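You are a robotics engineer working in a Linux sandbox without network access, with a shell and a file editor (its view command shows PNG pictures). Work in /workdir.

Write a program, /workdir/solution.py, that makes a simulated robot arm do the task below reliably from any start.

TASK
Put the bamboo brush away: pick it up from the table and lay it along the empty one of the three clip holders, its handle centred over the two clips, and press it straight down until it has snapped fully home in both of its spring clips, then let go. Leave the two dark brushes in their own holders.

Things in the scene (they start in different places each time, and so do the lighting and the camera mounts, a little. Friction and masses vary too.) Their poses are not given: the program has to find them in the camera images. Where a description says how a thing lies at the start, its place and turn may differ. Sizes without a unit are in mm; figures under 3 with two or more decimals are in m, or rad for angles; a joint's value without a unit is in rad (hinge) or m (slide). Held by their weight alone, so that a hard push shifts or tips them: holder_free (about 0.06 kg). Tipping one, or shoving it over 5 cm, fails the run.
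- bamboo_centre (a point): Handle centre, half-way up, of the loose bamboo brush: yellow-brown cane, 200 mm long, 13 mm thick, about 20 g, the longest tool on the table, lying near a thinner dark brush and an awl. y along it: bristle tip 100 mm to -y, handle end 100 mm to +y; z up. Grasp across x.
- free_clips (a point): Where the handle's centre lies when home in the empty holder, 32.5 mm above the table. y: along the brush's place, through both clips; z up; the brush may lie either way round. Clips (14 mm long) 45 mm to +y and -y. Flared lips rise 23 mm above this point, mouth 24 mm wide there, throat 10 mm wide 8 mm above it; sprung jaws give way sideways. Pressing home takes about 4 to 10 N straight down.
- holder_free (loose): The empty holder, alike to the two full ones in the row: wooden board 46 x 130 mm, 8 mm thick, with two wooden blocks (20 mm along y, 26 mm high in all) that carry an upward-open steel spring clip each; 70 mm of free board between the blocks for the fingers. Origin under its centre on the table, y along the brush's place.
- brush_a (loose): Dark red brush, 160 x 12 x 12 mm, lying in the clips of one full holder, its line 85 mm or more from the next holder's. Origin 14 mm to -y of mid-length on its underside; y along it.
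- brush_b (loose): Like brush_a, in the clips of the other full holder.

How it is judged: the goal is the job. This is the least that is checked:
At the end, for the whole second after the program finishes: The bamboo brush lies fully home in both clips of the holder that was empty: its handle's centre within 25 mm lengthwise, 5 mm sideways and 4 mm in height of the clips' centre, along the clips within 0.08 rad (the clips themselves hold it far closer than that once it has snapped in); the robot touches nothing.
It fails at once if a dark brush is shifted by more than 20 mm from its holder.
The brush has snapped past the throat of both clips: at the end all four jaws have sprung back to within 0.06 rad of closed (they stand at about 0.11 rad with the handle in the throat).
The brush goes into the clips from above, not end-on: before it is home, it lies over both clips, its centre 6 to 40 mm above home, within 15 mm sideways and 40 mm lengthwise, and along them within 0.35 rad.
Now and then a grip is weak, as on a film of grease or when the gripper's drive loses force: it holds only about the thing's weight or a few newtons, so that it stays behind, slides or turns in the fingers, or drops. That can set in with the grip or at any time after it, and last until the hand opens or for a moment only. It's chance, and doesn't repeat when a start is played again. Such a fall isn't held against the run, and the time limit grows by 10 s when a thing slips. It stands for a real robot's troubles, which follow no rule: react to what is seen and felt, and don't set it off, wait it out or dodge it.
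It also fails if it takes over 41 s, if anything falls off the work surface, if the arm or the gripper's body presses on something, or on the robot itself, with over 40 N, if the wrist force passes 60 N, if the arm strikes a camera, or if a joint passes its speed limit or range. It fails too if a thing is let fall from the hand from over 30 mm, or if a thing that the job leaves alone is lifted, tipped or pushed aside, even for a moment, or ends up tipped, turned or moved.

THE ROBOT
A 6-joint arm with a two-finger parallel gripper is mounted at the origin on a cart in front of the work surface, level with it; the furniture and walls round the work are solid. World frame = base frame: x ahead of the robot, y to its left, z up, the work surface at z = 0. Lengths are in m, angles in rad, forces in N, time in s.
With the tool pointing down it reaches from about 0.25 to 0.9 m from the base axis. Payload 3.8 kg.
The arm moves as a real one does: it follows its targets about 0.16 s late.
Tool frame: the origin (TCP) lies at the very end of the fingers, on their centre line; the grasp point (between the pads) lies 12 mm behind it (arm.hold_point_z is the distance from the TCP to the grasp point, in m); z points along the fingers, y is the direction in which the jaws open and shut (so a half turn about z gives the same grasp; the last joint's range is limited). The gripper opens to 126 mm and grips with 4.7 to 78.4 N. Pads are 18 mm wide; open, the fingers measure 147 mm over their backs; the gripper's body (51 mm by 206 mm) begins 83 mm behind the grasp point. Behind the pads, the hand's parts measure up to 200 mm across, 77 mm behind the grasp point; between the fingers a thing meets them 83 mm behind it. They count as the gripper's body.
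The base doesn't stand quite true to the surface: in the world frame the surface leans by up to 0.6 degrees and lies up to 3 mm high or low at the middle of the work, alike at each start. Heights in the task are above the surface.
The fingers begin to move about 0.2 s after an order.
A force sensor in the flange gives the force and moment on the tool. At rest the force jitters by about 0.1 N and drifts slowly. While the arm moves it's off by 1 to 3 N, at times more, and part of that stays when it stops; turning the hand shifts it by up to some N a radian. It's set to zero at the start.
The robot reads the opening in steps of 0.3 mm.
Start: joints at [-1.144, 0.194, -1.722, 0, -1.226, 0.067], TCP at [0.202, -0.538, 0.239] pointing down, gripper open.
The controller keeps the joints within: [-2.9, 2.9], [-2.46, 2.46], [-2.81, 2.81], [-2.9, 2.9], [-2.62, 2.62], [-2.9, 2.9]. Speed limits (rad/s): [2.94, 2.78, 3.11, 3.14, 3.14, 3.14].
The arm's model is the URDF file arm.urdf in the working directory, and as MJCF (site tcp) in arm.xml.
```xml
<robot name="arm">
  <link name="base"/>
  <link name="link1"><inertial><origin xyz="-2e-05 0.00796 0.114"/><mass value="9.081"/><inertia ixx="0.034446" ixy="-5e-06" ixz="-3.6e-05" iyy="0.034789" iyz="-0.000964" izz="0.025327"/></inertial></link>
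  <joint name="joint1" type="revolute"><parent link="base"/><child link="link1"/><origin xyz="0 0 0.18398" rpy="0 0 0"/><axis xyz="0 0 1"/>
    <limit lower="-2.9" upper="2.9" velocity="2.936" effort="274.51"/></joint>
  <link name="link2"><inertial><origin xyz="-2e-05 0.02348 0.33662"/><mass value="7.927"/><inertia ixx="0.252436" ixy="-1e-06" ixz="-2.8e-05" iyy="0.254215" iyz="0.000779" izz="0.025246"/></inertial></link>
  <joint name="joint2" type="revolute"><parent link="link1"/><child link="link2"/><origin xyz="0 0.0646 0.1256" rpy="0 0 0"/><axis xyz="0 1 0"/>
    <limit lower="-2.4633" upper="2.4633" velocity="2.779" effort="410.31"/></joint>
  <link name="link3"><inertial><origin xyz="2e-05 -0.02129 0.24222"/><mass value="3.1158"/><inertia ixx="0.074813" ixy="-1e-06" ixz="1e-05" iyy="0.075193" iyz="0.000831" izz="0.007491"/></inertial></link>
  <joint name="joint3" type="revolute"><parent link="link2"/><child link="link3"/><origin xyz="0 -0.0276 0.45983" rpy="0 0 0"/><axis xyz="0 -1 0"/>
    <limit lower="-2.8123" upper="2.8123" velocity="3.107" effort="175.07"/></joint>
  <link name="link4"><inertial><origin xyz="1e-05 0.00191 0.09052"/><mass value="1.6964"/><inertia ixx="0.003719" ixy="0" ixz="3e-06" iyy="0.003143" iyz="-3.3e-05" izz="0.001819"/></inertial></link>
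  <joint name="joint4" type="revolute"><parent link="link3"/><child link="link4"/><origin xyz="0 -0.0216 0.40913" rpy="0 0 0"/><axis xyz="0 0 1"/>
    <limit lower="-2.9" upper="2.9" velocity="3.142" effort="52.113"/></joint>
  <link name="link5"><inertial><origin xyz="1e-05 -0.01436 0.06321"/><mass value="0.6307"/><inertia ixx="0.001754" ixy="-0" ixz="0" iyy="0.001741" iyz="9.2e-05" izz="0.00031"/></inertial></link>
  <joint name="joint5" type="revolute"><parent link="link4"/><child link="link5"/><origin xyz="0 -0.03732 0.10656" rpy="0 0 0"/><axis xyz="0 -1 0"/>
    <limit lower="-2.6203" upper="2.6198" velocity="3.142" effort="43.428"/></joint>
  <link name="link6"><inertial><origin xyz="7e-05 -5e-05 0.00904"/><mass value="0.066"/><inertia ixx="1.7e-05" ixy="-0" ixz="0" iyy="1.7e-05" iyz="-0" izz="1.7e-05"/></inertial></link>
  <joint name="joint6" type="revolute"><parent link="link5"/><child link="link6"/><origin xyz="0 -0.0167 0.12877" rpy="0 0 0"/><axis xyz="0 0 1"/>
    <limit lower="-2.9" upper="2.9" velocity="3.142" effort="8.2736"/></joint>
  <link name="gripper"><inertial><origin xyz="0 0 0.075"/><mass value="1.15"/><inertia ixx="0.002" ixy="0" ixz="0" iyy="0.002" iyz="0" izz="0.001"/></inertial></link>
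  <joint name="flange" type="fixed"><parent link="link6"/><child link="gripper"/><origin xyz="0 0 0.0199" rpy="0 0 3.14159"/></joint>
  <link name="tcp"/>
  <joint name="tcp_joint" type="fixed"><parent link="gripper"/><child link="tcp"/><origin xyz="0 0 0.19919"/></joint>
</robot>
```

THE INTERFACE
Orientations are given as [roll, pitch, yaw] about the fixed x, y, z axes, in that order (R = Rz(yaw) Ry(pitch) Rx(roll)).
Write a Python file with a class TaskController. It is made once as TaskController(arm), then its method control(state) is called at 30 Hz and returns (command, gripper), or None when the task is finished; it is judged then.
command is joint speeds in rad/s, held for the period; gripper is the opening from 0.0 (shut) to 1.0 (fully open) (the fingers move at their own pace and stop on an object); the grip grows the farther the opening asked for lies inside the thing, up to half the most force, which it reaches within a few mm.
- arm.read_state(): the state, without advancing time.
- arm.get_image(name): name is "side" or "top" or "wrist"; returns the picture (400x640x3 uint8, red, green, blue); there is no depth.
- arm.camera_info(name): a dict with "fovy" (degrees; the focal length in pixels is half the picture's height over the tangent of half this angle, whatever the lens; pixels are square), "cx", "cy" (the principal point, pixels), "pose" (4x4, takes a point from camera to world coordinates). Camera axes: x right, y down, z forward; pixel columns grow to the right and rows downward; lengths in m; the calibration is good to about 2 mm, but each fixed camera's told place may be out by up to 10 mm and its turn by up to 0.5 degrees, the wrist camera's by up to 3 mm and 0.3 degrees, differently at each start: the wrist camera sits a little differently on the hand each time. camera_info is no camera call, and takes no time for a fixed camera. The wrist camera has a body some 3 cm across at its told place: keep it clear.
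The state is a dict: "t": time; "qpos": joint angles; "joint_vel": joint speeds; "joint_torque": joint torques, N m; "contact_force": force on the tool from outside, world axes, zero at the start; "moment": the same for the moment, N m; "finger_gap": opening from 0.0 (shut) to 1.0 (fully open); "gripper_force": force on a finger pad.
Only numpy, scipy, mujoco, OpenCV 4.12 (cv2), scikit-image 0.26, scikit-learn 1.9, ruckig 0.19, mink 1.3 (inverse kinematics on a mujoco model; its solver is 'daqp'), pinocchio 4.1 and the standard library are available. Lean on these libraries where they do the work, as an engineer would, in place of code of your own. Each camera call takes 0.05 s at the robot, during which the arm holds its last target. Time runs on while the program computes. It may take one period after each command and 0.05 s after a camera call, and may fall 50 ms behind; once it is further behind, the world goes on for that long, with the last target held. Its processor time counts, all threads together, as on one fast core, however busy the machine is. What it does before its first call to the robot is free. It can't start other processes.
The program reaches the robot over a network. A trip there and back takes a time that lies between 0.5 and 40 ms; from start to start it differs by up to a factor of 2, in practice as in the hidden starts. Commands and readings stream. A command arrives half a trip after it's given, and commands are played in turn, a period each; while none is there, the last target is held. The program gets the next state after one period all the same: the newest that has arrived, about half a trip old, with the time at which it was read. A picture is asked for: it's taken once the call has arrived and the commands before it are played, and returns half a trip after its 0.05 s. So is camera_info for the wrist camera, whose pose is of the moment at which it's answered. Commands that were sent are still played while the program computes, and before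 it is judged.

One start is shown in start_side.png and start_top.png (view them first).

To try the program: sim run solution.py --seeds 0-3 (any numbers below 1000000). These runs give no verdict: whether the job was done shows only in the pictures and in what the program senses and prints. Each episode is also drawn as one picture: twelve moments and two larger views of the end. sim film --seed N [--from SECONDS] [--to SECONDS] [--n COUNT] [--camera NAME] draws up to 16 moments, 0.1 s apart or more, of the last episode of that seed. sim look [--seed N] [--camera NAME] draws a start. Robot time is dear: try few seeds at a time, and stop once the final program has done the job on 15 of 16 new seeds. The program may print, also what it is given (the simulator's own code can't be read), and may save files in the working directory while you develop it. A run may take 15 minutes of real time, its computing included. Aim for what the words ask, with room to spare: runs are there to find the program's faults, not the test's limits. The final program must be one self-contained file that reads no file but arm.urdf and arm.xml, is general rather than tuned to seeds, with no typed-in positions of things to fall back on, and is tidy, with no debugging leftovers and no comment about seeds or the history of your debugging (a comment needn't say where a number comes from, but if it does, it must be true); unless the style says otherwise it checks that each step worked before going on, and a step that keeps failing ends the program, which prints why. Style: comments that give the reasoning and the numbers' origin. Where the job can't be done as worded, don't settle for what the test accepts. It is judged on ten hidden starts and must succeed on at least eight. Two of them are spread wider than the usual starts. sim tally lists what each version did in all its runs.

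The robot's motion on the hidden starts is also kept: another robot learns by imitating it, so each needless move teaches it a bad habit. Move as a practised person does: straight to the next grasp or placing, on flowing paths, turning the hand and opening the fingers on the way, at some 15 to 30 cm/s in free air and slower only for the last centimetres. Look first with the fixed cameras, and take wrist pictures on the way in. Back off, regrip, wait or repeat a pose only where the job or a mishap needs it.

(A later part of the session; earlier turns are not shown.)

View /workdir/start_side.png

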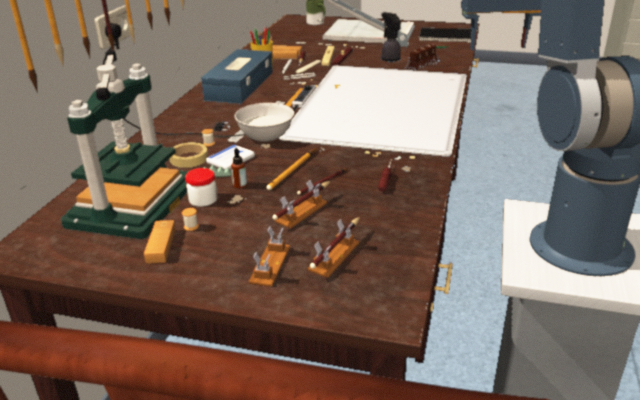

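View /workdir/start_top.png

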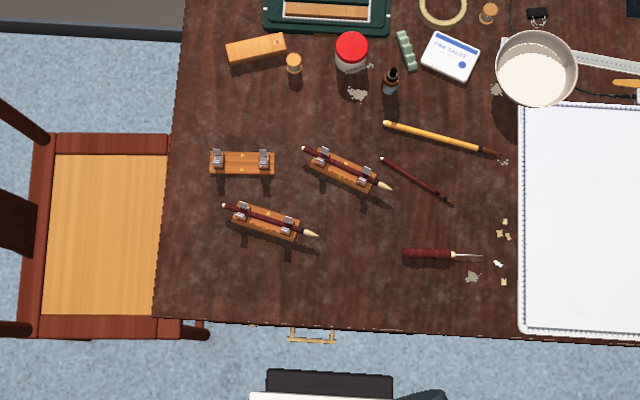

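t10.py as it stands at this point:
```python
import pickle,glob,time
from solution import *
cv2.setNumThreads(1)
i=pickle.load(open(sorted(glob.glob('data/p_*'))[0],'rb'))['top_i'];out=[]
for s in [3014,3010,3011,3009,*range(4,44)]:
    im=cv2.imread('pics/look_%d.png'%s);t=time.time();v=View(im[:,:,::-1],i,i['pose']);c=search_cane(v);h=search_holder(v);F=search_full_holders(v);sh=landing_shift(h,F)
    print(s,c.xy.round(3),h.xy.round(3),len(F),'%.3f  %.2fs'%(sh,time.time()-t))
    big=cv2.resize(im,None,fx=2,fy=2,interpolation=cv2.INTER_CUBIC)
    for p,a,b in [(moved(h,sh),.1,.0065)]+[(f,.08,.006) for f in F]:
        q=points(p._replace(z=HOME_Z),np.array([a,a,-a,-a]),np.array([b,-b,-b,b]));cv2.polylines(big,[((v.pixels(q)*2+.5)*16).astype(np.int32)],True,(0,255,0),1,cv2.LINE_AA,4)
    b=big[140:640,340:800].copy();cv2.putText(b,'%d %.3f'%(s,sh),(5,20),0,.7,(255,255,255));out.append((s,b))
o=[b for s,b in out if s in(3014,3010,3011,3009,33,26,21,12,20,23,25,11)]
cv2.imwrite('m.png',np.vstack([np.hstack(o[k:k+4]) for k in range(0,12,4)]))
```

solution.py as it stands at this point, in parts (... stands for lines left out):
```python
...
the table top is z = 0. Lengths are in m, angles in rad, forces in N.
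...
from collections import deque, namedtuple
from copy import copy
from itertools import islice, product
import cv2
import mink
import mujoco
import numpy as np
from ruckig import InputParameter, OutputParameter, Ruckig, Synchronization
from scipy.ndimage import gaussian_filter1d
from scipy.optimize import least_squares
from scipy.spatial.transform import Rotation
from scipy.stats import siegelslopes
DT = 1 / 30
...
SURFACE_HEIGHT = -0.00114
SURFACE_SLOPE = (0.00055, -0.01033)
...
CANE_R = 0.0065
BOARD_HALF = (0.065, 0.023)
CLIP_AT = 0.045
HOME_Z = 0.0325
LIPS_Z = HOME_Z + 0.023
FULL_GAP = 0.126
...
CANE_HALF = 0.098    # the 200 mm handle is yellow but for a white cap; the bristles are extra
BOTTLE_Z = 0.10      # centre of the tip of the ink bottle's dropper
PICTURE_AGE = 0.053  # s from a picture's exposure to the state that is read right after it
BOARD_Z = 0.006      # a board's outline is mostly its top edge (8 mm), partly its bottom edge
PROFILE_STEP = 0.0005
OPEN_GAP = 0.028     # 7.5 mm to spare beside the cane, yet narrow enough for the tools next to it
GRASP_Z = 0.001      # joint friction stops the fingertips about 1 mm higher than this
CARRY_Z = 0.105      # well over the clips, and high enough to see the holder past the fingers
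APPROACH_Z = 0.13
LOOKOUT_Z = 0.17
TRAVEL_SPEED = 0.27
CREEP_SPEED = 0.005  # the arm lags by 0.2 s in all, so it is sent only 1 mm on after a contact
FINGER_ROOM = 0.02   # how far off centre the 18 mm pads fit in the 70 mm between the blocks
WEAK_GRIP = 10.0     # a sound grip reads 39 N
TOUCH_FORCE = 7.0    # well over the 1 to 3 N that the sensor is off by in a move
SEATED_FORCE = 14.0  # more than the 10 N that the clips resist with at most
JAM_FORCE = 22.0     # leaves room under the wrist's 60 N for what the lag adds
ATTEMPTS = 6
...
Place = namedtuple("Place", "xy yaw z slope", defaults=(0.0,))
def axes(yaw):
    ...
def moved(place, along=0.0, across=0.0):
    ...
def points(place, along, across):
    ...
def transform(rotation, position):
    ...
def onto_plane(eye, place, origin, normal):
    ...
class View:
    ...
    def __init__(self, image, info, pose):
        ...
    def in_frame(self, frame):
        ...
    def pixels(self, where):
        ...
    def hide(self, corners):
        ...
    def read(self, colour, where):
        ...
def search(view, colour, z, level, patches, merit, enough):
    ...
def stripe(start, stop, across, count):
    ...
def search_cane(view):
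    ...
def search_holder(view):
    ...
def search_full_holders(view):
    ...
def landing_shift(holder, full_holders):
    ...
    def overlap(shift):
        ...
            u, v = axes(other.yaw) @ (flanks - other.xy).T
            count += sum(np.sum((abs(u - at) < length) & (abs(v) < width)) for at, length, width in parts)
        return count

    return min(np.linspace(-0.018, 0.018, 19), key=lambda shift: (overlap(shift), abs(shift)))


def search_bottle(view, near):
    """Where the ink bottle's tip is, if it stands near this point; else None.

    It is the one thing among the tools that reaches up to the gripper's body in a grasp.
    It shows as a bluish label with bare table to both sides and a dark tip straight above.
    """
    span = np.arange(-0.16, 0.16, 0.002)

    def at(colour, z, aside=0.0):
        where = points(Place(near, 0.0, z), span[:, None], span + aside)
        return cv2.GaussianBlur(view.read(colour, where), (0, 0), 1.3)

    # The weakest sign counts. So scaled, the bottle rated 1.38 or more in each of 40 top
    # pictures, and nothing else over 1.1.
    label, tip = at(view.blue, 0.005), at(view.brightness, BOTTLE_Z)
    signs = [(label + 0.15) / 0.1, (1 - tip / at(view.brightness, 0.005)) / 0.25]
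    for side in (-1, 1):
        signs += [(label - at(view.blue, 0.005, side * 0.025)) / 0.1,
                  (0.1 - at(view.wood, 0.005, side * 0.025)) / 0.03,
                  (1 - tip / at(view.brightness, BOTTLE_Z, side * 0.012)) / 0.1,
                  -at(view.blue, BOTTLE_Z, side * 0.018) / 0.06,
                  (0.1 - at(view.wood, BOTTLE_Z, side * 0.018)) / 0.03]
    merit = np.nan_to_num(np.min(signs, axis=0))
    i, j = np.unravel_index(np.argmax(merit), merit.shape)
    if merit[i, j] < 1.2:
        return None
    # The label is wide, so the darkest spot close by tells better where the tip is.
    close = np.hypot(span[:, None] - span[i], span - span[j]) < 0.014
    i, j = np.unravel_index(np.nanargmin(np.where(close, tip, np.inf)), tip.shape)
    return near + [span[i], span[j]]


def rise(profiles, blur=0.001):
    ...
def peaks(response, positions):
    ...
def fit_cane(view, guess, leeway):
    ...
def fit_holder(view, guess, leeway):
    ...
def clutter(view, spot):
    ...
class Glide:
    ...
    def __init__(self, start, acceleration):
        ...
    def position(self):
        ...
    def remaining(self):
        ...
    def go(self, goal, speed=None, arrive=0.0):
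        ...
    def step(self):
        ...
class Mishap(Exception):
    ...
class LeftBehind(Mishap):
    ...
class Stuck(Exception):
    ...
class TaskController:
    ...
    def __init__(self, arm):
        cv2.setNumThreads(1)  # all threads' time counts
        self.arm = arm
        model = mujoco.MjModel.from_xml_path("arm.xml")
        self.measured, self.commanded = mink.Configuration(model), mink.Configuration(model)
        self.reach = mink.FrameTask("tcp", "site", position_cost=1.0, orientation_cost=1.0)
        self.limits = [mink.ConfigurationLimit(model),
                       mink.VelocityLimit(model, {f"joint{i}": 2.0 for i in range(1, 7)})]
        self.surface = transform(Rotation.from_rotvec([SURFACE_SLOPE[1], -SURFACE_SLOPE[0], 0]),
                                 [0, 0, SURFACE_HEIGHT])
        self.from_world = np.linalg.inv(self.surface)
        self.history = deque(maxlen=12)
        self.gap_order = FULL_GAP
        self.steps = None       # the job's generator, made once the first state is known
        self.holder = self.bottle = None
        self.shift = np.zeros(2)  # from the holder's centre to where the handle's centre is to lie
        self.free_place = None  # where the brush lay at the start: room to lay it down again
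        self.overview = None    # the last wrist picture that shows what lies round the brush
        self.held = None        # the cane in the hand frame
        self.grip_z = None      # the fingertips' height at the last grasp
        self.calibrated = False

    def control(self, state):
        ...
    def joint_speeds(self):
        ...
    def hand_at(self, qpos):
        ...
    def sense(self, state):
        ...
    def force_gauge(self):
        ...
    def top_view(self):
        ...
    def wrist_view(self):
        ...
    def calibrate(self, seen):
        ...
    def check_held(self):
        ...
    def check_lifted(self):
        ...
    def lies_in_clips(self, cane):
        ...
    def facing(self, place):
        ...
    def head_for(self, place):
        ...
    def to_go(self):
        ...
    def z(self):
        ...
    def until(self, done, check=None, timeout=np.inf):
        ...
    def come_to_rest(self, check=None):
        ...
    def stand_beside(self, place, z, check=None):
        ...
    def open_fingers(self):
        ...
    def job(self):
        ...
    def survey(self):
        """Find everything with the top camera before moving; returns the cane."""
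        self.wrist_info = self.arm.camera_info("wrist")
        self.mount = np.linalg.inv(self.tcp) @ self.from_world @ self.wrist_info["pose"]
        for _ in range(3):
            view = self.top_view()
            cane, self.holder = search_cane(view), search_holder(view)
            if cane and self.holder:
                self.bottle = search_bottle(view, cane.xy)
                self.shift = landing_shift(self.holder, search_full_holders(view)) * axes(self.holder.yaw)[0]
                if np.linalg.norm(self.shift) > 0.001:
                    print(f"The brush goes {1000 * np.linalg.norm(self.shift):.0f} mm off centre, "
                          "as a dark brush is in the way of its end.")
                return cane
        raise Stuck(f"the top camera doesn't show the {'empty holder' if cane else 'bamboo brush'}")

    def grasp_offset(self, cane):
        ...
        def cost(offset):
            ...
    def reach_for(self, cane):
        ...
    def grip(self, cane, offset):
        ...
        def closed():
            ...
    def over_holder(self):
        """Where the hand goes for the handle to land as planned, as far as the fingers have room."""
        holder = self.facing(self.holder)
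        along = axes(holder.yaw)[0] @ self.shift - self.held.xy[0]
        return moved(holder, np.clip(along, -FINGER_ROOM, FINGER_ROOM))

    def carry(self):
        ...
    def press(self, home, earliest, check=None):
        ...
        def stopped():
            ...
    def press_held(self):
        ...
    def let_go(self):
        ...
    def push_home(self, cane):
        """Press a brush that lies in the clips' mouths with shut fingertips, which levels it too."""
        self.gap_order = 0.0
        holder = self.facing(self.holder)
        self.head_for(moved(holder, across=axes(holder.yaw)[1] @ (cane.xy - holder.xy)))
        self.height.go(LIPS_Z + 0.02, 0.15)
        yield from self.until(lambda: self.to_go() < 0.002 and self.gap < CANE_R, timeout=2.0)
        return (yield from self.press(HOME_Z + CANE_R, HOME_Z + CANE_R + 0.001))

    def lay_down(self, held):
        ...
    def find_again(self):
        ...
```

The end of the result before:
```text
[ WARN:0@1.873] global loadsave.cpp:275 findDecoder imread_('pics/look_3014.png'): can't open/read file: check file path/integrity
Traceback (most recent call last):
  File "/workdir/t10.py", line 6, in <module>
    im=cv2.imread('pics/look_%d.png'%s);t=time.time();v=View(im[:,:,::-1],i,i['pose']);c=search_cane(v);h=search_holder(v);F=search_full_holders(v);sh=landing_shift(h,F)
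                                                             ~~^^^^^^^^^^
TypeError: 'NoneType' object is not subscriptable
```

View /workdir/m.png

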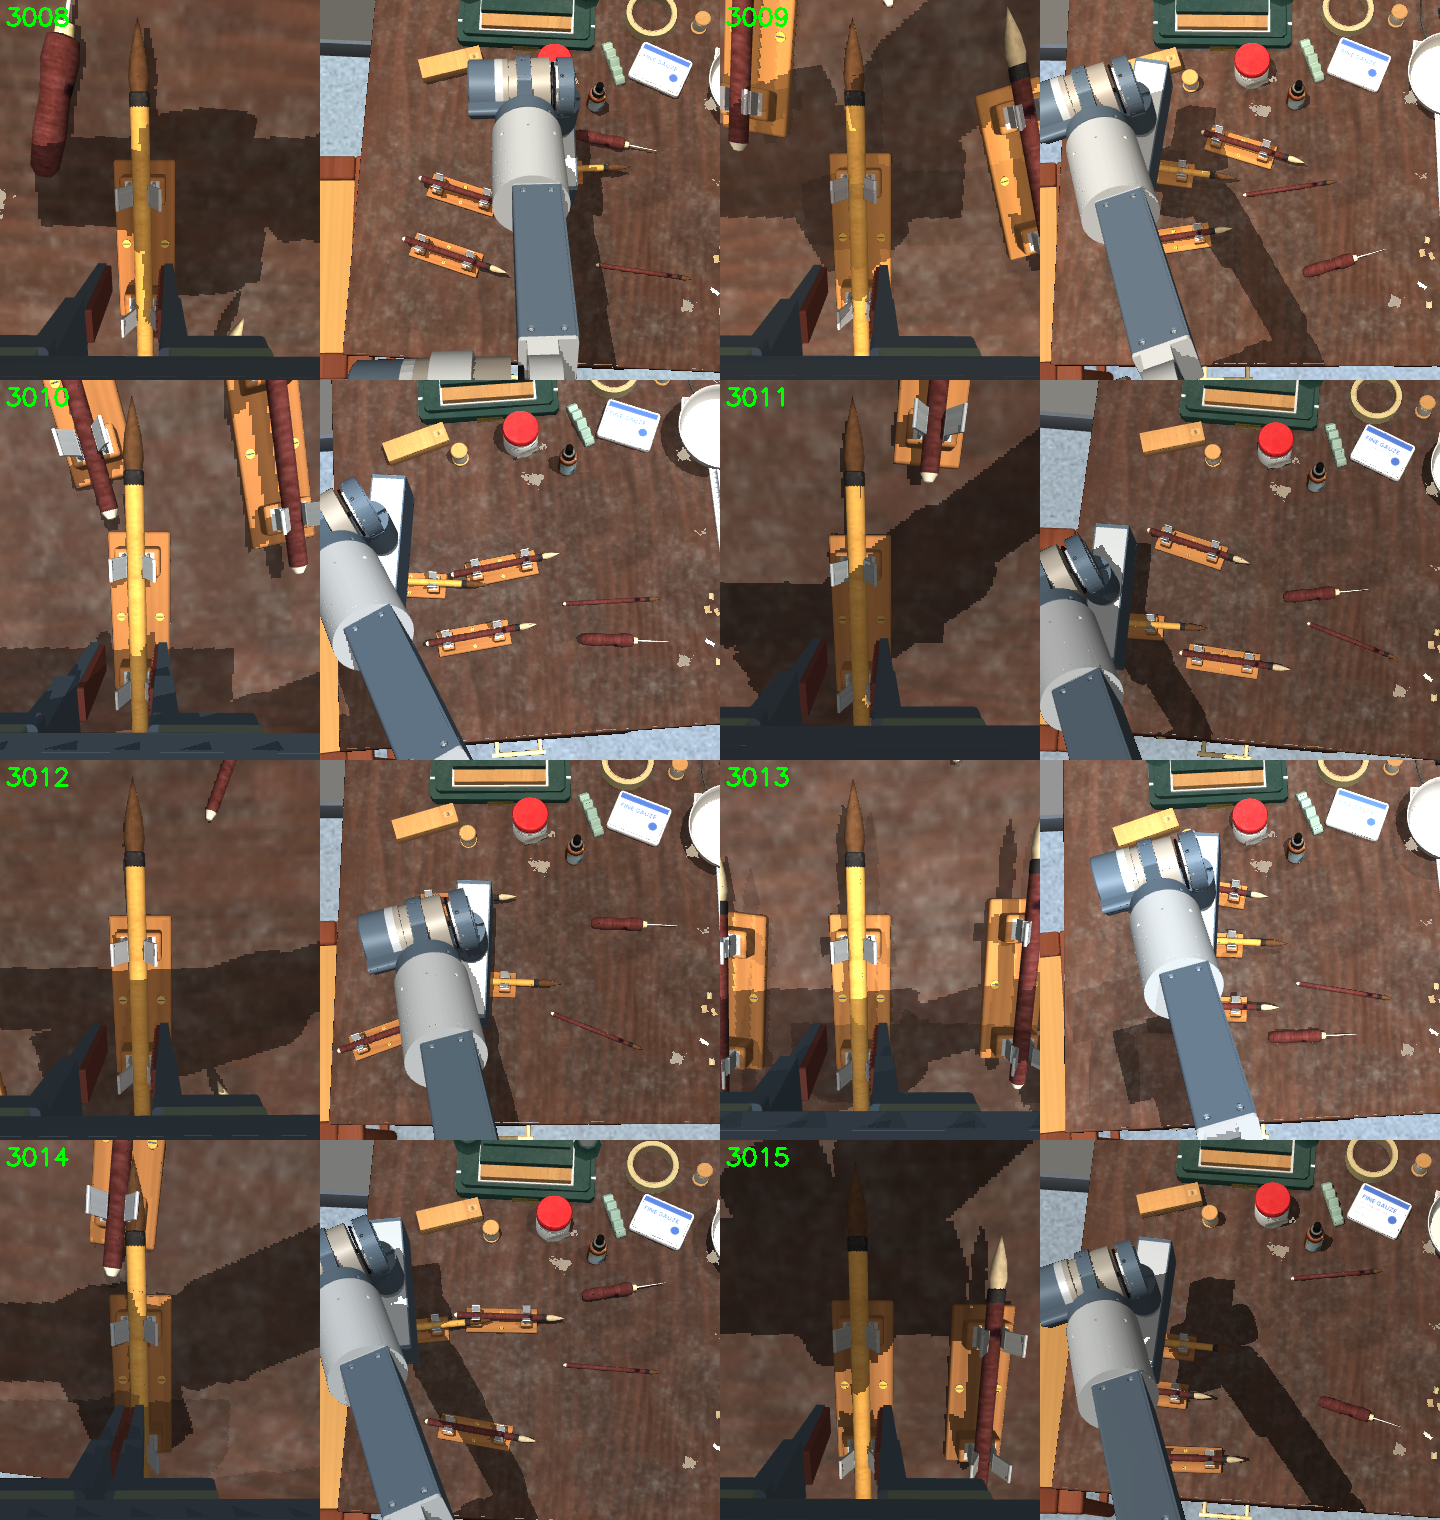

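```bash
cd /workdir; sim look --seed 3014 --camera top; ls pics | grep look | tr '\n' ' '
```

```text
picture: /workdir/pics/look_48.png
look_1.png look_10.png look_11.png look_12.png look_13.png look_14.png look_15.png look_16.png look_17.png look_18.png look_19.png look_2.png look_20.png look_21.png look_22.png look_23.png look_24.png look_25.png look_26.png look_27.png look_28.png look_29.png look_3.png look_30.png look_31.png look_32.png look_33.png look_34.png look_35.png look_36.png look_37.png look_38.png look_39.png look_4.png look_40.png look_41.png look_42.png look_43.png look_44.png look_45.png look_46.png look_47.png look_48.png look_5.png look_6.png look_7.png look_8.png look_9.png
```

```bash
cd /workdir; sed -i 's/3014,3010,3011,3009/44,45,46,47/g' t10.py; python t10.py
```

View /workdir/m.png

```text
44 [ 0.33  -0.183] [0.564 0.231] 2 0.000  0.63s
45 [ 0.564 -0.138] [0.54  0.236] 2 0.000  0.32s
46 [ 0.577 -0.057] [0.467 0.238] 2 0.000  0.33s
47 [ 0.525 -0.165] [0.601 0.186] 2 0.000  0.45s
4 [ 0.549 -0.046] [0.299 0.231] 2 0.000  0.42s
5 [ 0.583 -0.123] [0.548 0.116] 2 0.000  0.39s
6 [ 0.609 -0.018] [0.532 0.05 ] 2 0.000  0.40s
7 [ 0.553 -0.002] [0.697 0.054] 2 0.000  0.40s
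8 [ 0.548 -0.189] [0.414 0.219] 2 0.000  0.40s
9 [ 0.642 -0.1  ] [0.552 0.166] 2 0.000  0.40s
10 [ 0.581 -0.099] [0.627 0.162] 2 0.000  0.35s
11 [ 0.496 -0.182] [0.411 0.226] 2 0.000  0.40s
12 [ 0.569 -0.103] [0.552 0.223] 2 0.000  0.42s
13 [ 0.603 -0.153] [0.64  0.063] 2 0.000  0.27s
14 [ 0.564 -0.015] [0.464 0.171] 2 0.000  0.38s
15 [ 0.518 -0.142] [0.561 0.205] 2 0.000  0.43s
16 [ 0.455 -0.131] [0.674 0.164] 2 0.000  0.56s
17 [ 0.426 -0.068] [0.36  0.206] 2 0.000  0.53s
18 [ 0.551 -0.144] [0.485 0.068] 2 0.000  0.57s
19 [ 0.548 -0.039] [0.536 0.15 ] 2 0.000  0.36s
20 [ 0.478 -0.079] [0.467 0.189] 2 0.000  0.45s
21 [ 0.563 -0.184] [0.589 0.225] 2 0.000  0.39s
22 [ 0.537 -0.195] [0.63  0.122] 2 0.000  0.48s
23 [ 0.642 -0.01 ] [0.549 0.152] 2 0.000  0.47s
24 [ 0.585 -0.022] [0.379 0.213] 2 0.000  0.42s
25 [0.695 0.002] [0.6   0.092] 2 0.000  0.40s
26 [ 0.372 -0.156] [0.598 0.088] 2 0.000  0.47s
27 [ 0.518 -0.071] [0.525 0.211] 2 0.000  0.64s
28 [ 0.47  -0.089] [0.597 0.231] 2 0.000  0.55s
29 [ 0.46  -0.183] [0.358 0.238] 2 0.000  0.40s
30 [ 0.511 -0.035] [0.671 0.073] 2 0.000  0.38s
31 [ 0.465 -0.148] [0.61  0.027] 2 0.000  0.47s
32 [0.539 0.018] [0.455 0.084] 2 0.000  0.45s
33 [ 0.377 -0.03 ] [0.543 0.227] 2 0.000  0.50s
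34 [ 0.544 -0.115] [0.457 0.076] 2 0.000  0.39s
35 [ 0.522 -0.14 ] [0.55  0.183] 2 0.000  0.48s
36 [ 0.479 -0.191] [0.463 0.135] 2 0.000  0.44s
37 [ 0.501 -0.031] [0.395 0.206] 2 0.000  0.66s
38 [ 0.621 -0.014] [0.391 0.051] 2 0.000  0.48s
39 [ 0.466 -0.106] [0.596 0.235] 2 0.000  0.40s
40 [ 0.337 -0.191] [0.552 0.051] 2 0.000  0.43s
41 [ 0.558 -0.138] [0.568 0.118] 2 0.000  0.29s
42 [ 0.43  -0.076] [0.473 0.09 ] 2 0.000  0.33s
43 [ 0.427 -0.105] [0.555 0.014] 2 0.000  0.54s
```

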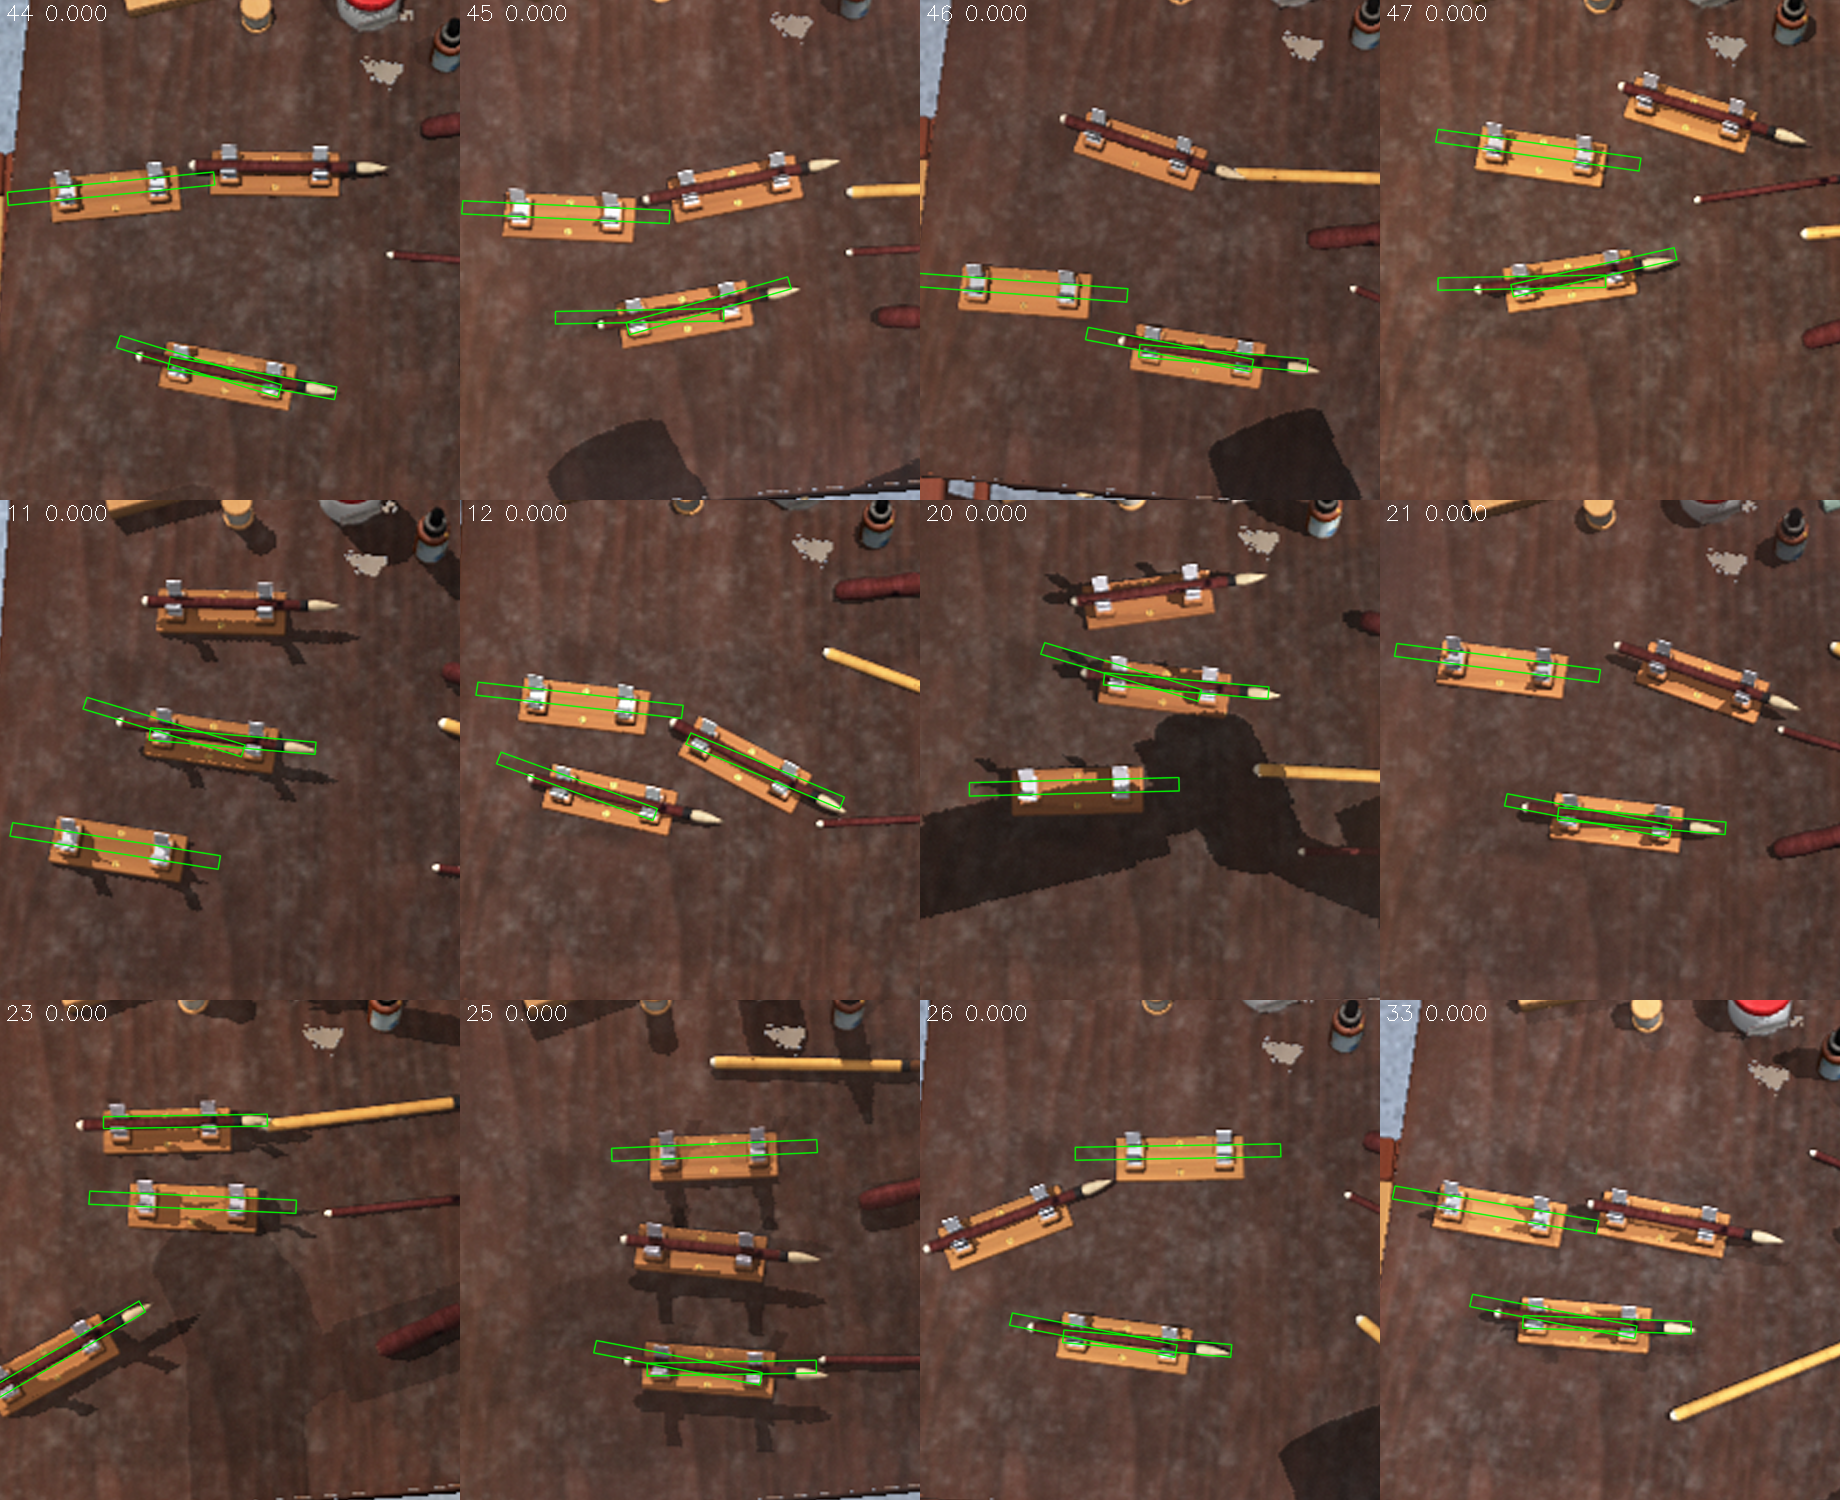

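```bash
cd /workdir; sim tally v13.py | tail -20; cp v13.py solution.py; python - <<'E'
s=open('solution.py').read()
def R(a,b,n=1):
    global s
    assert s.count(a)==n,(a,s.count(a));s=s.replace(a,b)
R("def search_bottle(",'''def landing_shift(view, holder):
    """How far along the holder the handle's centre must lie for its ends to miss the neighbours.

    The cane overhangs its board by 35 mm, and a full holder may stand end to end with it.
    The shift is 0 unless they would touch, and at most 18 of the 25 mm that the job allows.
    """
    along, across = np.arange(-0.17, 0.17, 0.001)[:, None], np.arange(-0.05, 0.05, 0.001)
    where = points(holder._replace(z=HOME_Z), along, across)
    wood, cane, blue = (cv2.GaussianBlur(view.read(colour, where), (0, 0), 1.5)
                        for colour in (view.wood, view.cane, view.blue))
    # Dark red or steel is in the way only if it is up in a holder, that is, close to another board.
    beyond = np.abs(along) > BOARD_HALF[0] + 0.012
    boards = cv2.erode(((wood > 0.09) & (cane < 0.03) & beyond).astype(np.uint8), np.ones((5, 5)))
    raised = cv2.dilate(boards, np.ones((65, 65))) > 0
    in_the_way = (wood < 0.02) & (blue < 0.05) & raised & beyond & (np.abs(across) < CANE_R + 0.004)

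    def cost(shift):
        # 4 mm of margin at the ends as at the sides; 1 mm of shift is worth clearing 1 mm^2.
        return np.sum(in_the_way & (np.abs(along - shift) < 0.104)) + 1000 * abs(shift)

    return min(np.linspace(-0.018, 0.018, 19), key=cost)


def search_bottle(''')
R("        self.free_place = None ","        self.shift = None       # from the holder's centre to where the handle's centre is to lie\n        self.free_place = None ")
R("                self.bottle = search_bottle(view, cane.xy)\n","""                self.bottle = search_bottle(view, cane.xy)
                shift = landing_shift(view, self.holder)
                self.shift = shift * axes(self.holder.yaw)[0]
                if abs(shift) > 0.001:
                    print(f"The brush goes {1000 * abs(shift):.0f} mm off centre: a dark brush is in its end's way.")
""")
R('''        """Where the hand goes for the handle to be centred, as far as the fingers have room."""
        return moved(self.facing(self.holder), -np.clip(self.held.xy[0], -FINGER_ROOM, FINGER_ROOM))
''','''        """Where the hand goes for the handle to land as planned, as far as the fingers have room."""
        holder = self.facing(self.holder)
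        along = axes(holder.yaw)[0] @ self.shift - self.held.xy[0]
        return moved(holder, np.clip(along, -FINGER_ROOM, FINGER_ROOM))
''')
R("        self.head_for(self.facing(self.holder._replace(xy=cane.xy)))\n","        holder = self.facing(self.holder)\n        self.head_for(moved(holder, across=axes(holder.yaw)[1] @ (cane.xy - holder.xy)))\n")
open('solution.py','w').write(s)
E
sed -i 's/F=search_full_holders(v);sh=landing_shift(h,F)/F=[];sh=landing_shift(v,h)/' t10.py; python t10.py | awk '{print $1,$(NF-1)}' | tr '\n' ';'
```

View /workdir/m.png

```text
versions 1-1: 2 runs
version 2, probe.py: 1 runs, on seeds 0; peak wrist force 43 N, highest fall 0 mm, largest shift of a thing to be left alone 0 mm
version 3, probe2.py: 1 runs, on seeds 0; peak wrist force 27 N, highest fall 0 mm, largest shift of a thing to be left alone 0 mm
version 4, dev.py: 2 runs, on seeds 0-1; peak wrist force 23 N, highest fall 0 mm, largest shift of a thing to be left alone 0 mm
version 5, dev.py: 3 runs, on seeds 23,25,38; peak wrist force 22 N, highest fall 0 mm, largest shift of a thing to be left alone 0 mm
version 6, dev.py: 4 runs, on seeds 2-3,23,38; peak wrist force 31 N, highest fall 0 mm, largest shift of a thing to be left alone 0 mm
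version 7, dev.py: 4 runs, on seeds 4-7; peak wrist force 60 N, highest fall 81 mm, largest shift of a thing to be left alone 0 mm
version 8, dev.py: 4 runs, on seeds 6,15,21,33; peak wrist force 24 N, highest fall 52 mm, largest shift of a thing to be left alone 0 mm
version 9, dev.py: 3 runs, on seeds 17,21,40; peak wrist force 26 N, highest fall 37 mm, largest shift of a thing to be left alone 0 mm
version 10, dev.py: 6 runs, on seeds 100-105; peak wrist force 23 N, highest fall 0 mm, largest shift of a thing to be left alone 0 mm
version 11, solution.py: 8 runs, on seeds 2000-2007; peak wrist force 25 N, highest fall 0 mm, largest shift of a thing to be left alone 0 mm
version 12, dev.py: 1 runs, on seeds 2000; peak wrist force 21 N, highest fall 0 mm, largest shift of a thing to be left alone 0 mm
version 13, solution.py as it stands: 16 runs, on seeds 3000-3015; peak wrist force 25 N, highest fall 0 mm, largest shift of a thing to be left alone 2 mm
44 0.018;45 0.000;46 0.000;47 0.000;4 0.000;5 0.000;6 0.000;7 0.000;8 0.000;9 0.000;10 0.000;11 0.000;12 0.008;13 0.000;14 0.000;15 0.000;16 0.000;17 0.000;18 0.000;19 0.000;20 0.000;21 0.000;22 0.000;23 0.000;24 0.000;25 0.000;26 0.000;27 0.000;28 0.000;29 0.000;30 0.000;31 0.000;32 0.000;33 0.000;34 0.000;35 0.000;36 0.000;37 0.000;38 0.000;39 0.000;40 0.000;41 0.000;42 0.000;43 0.000;
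```

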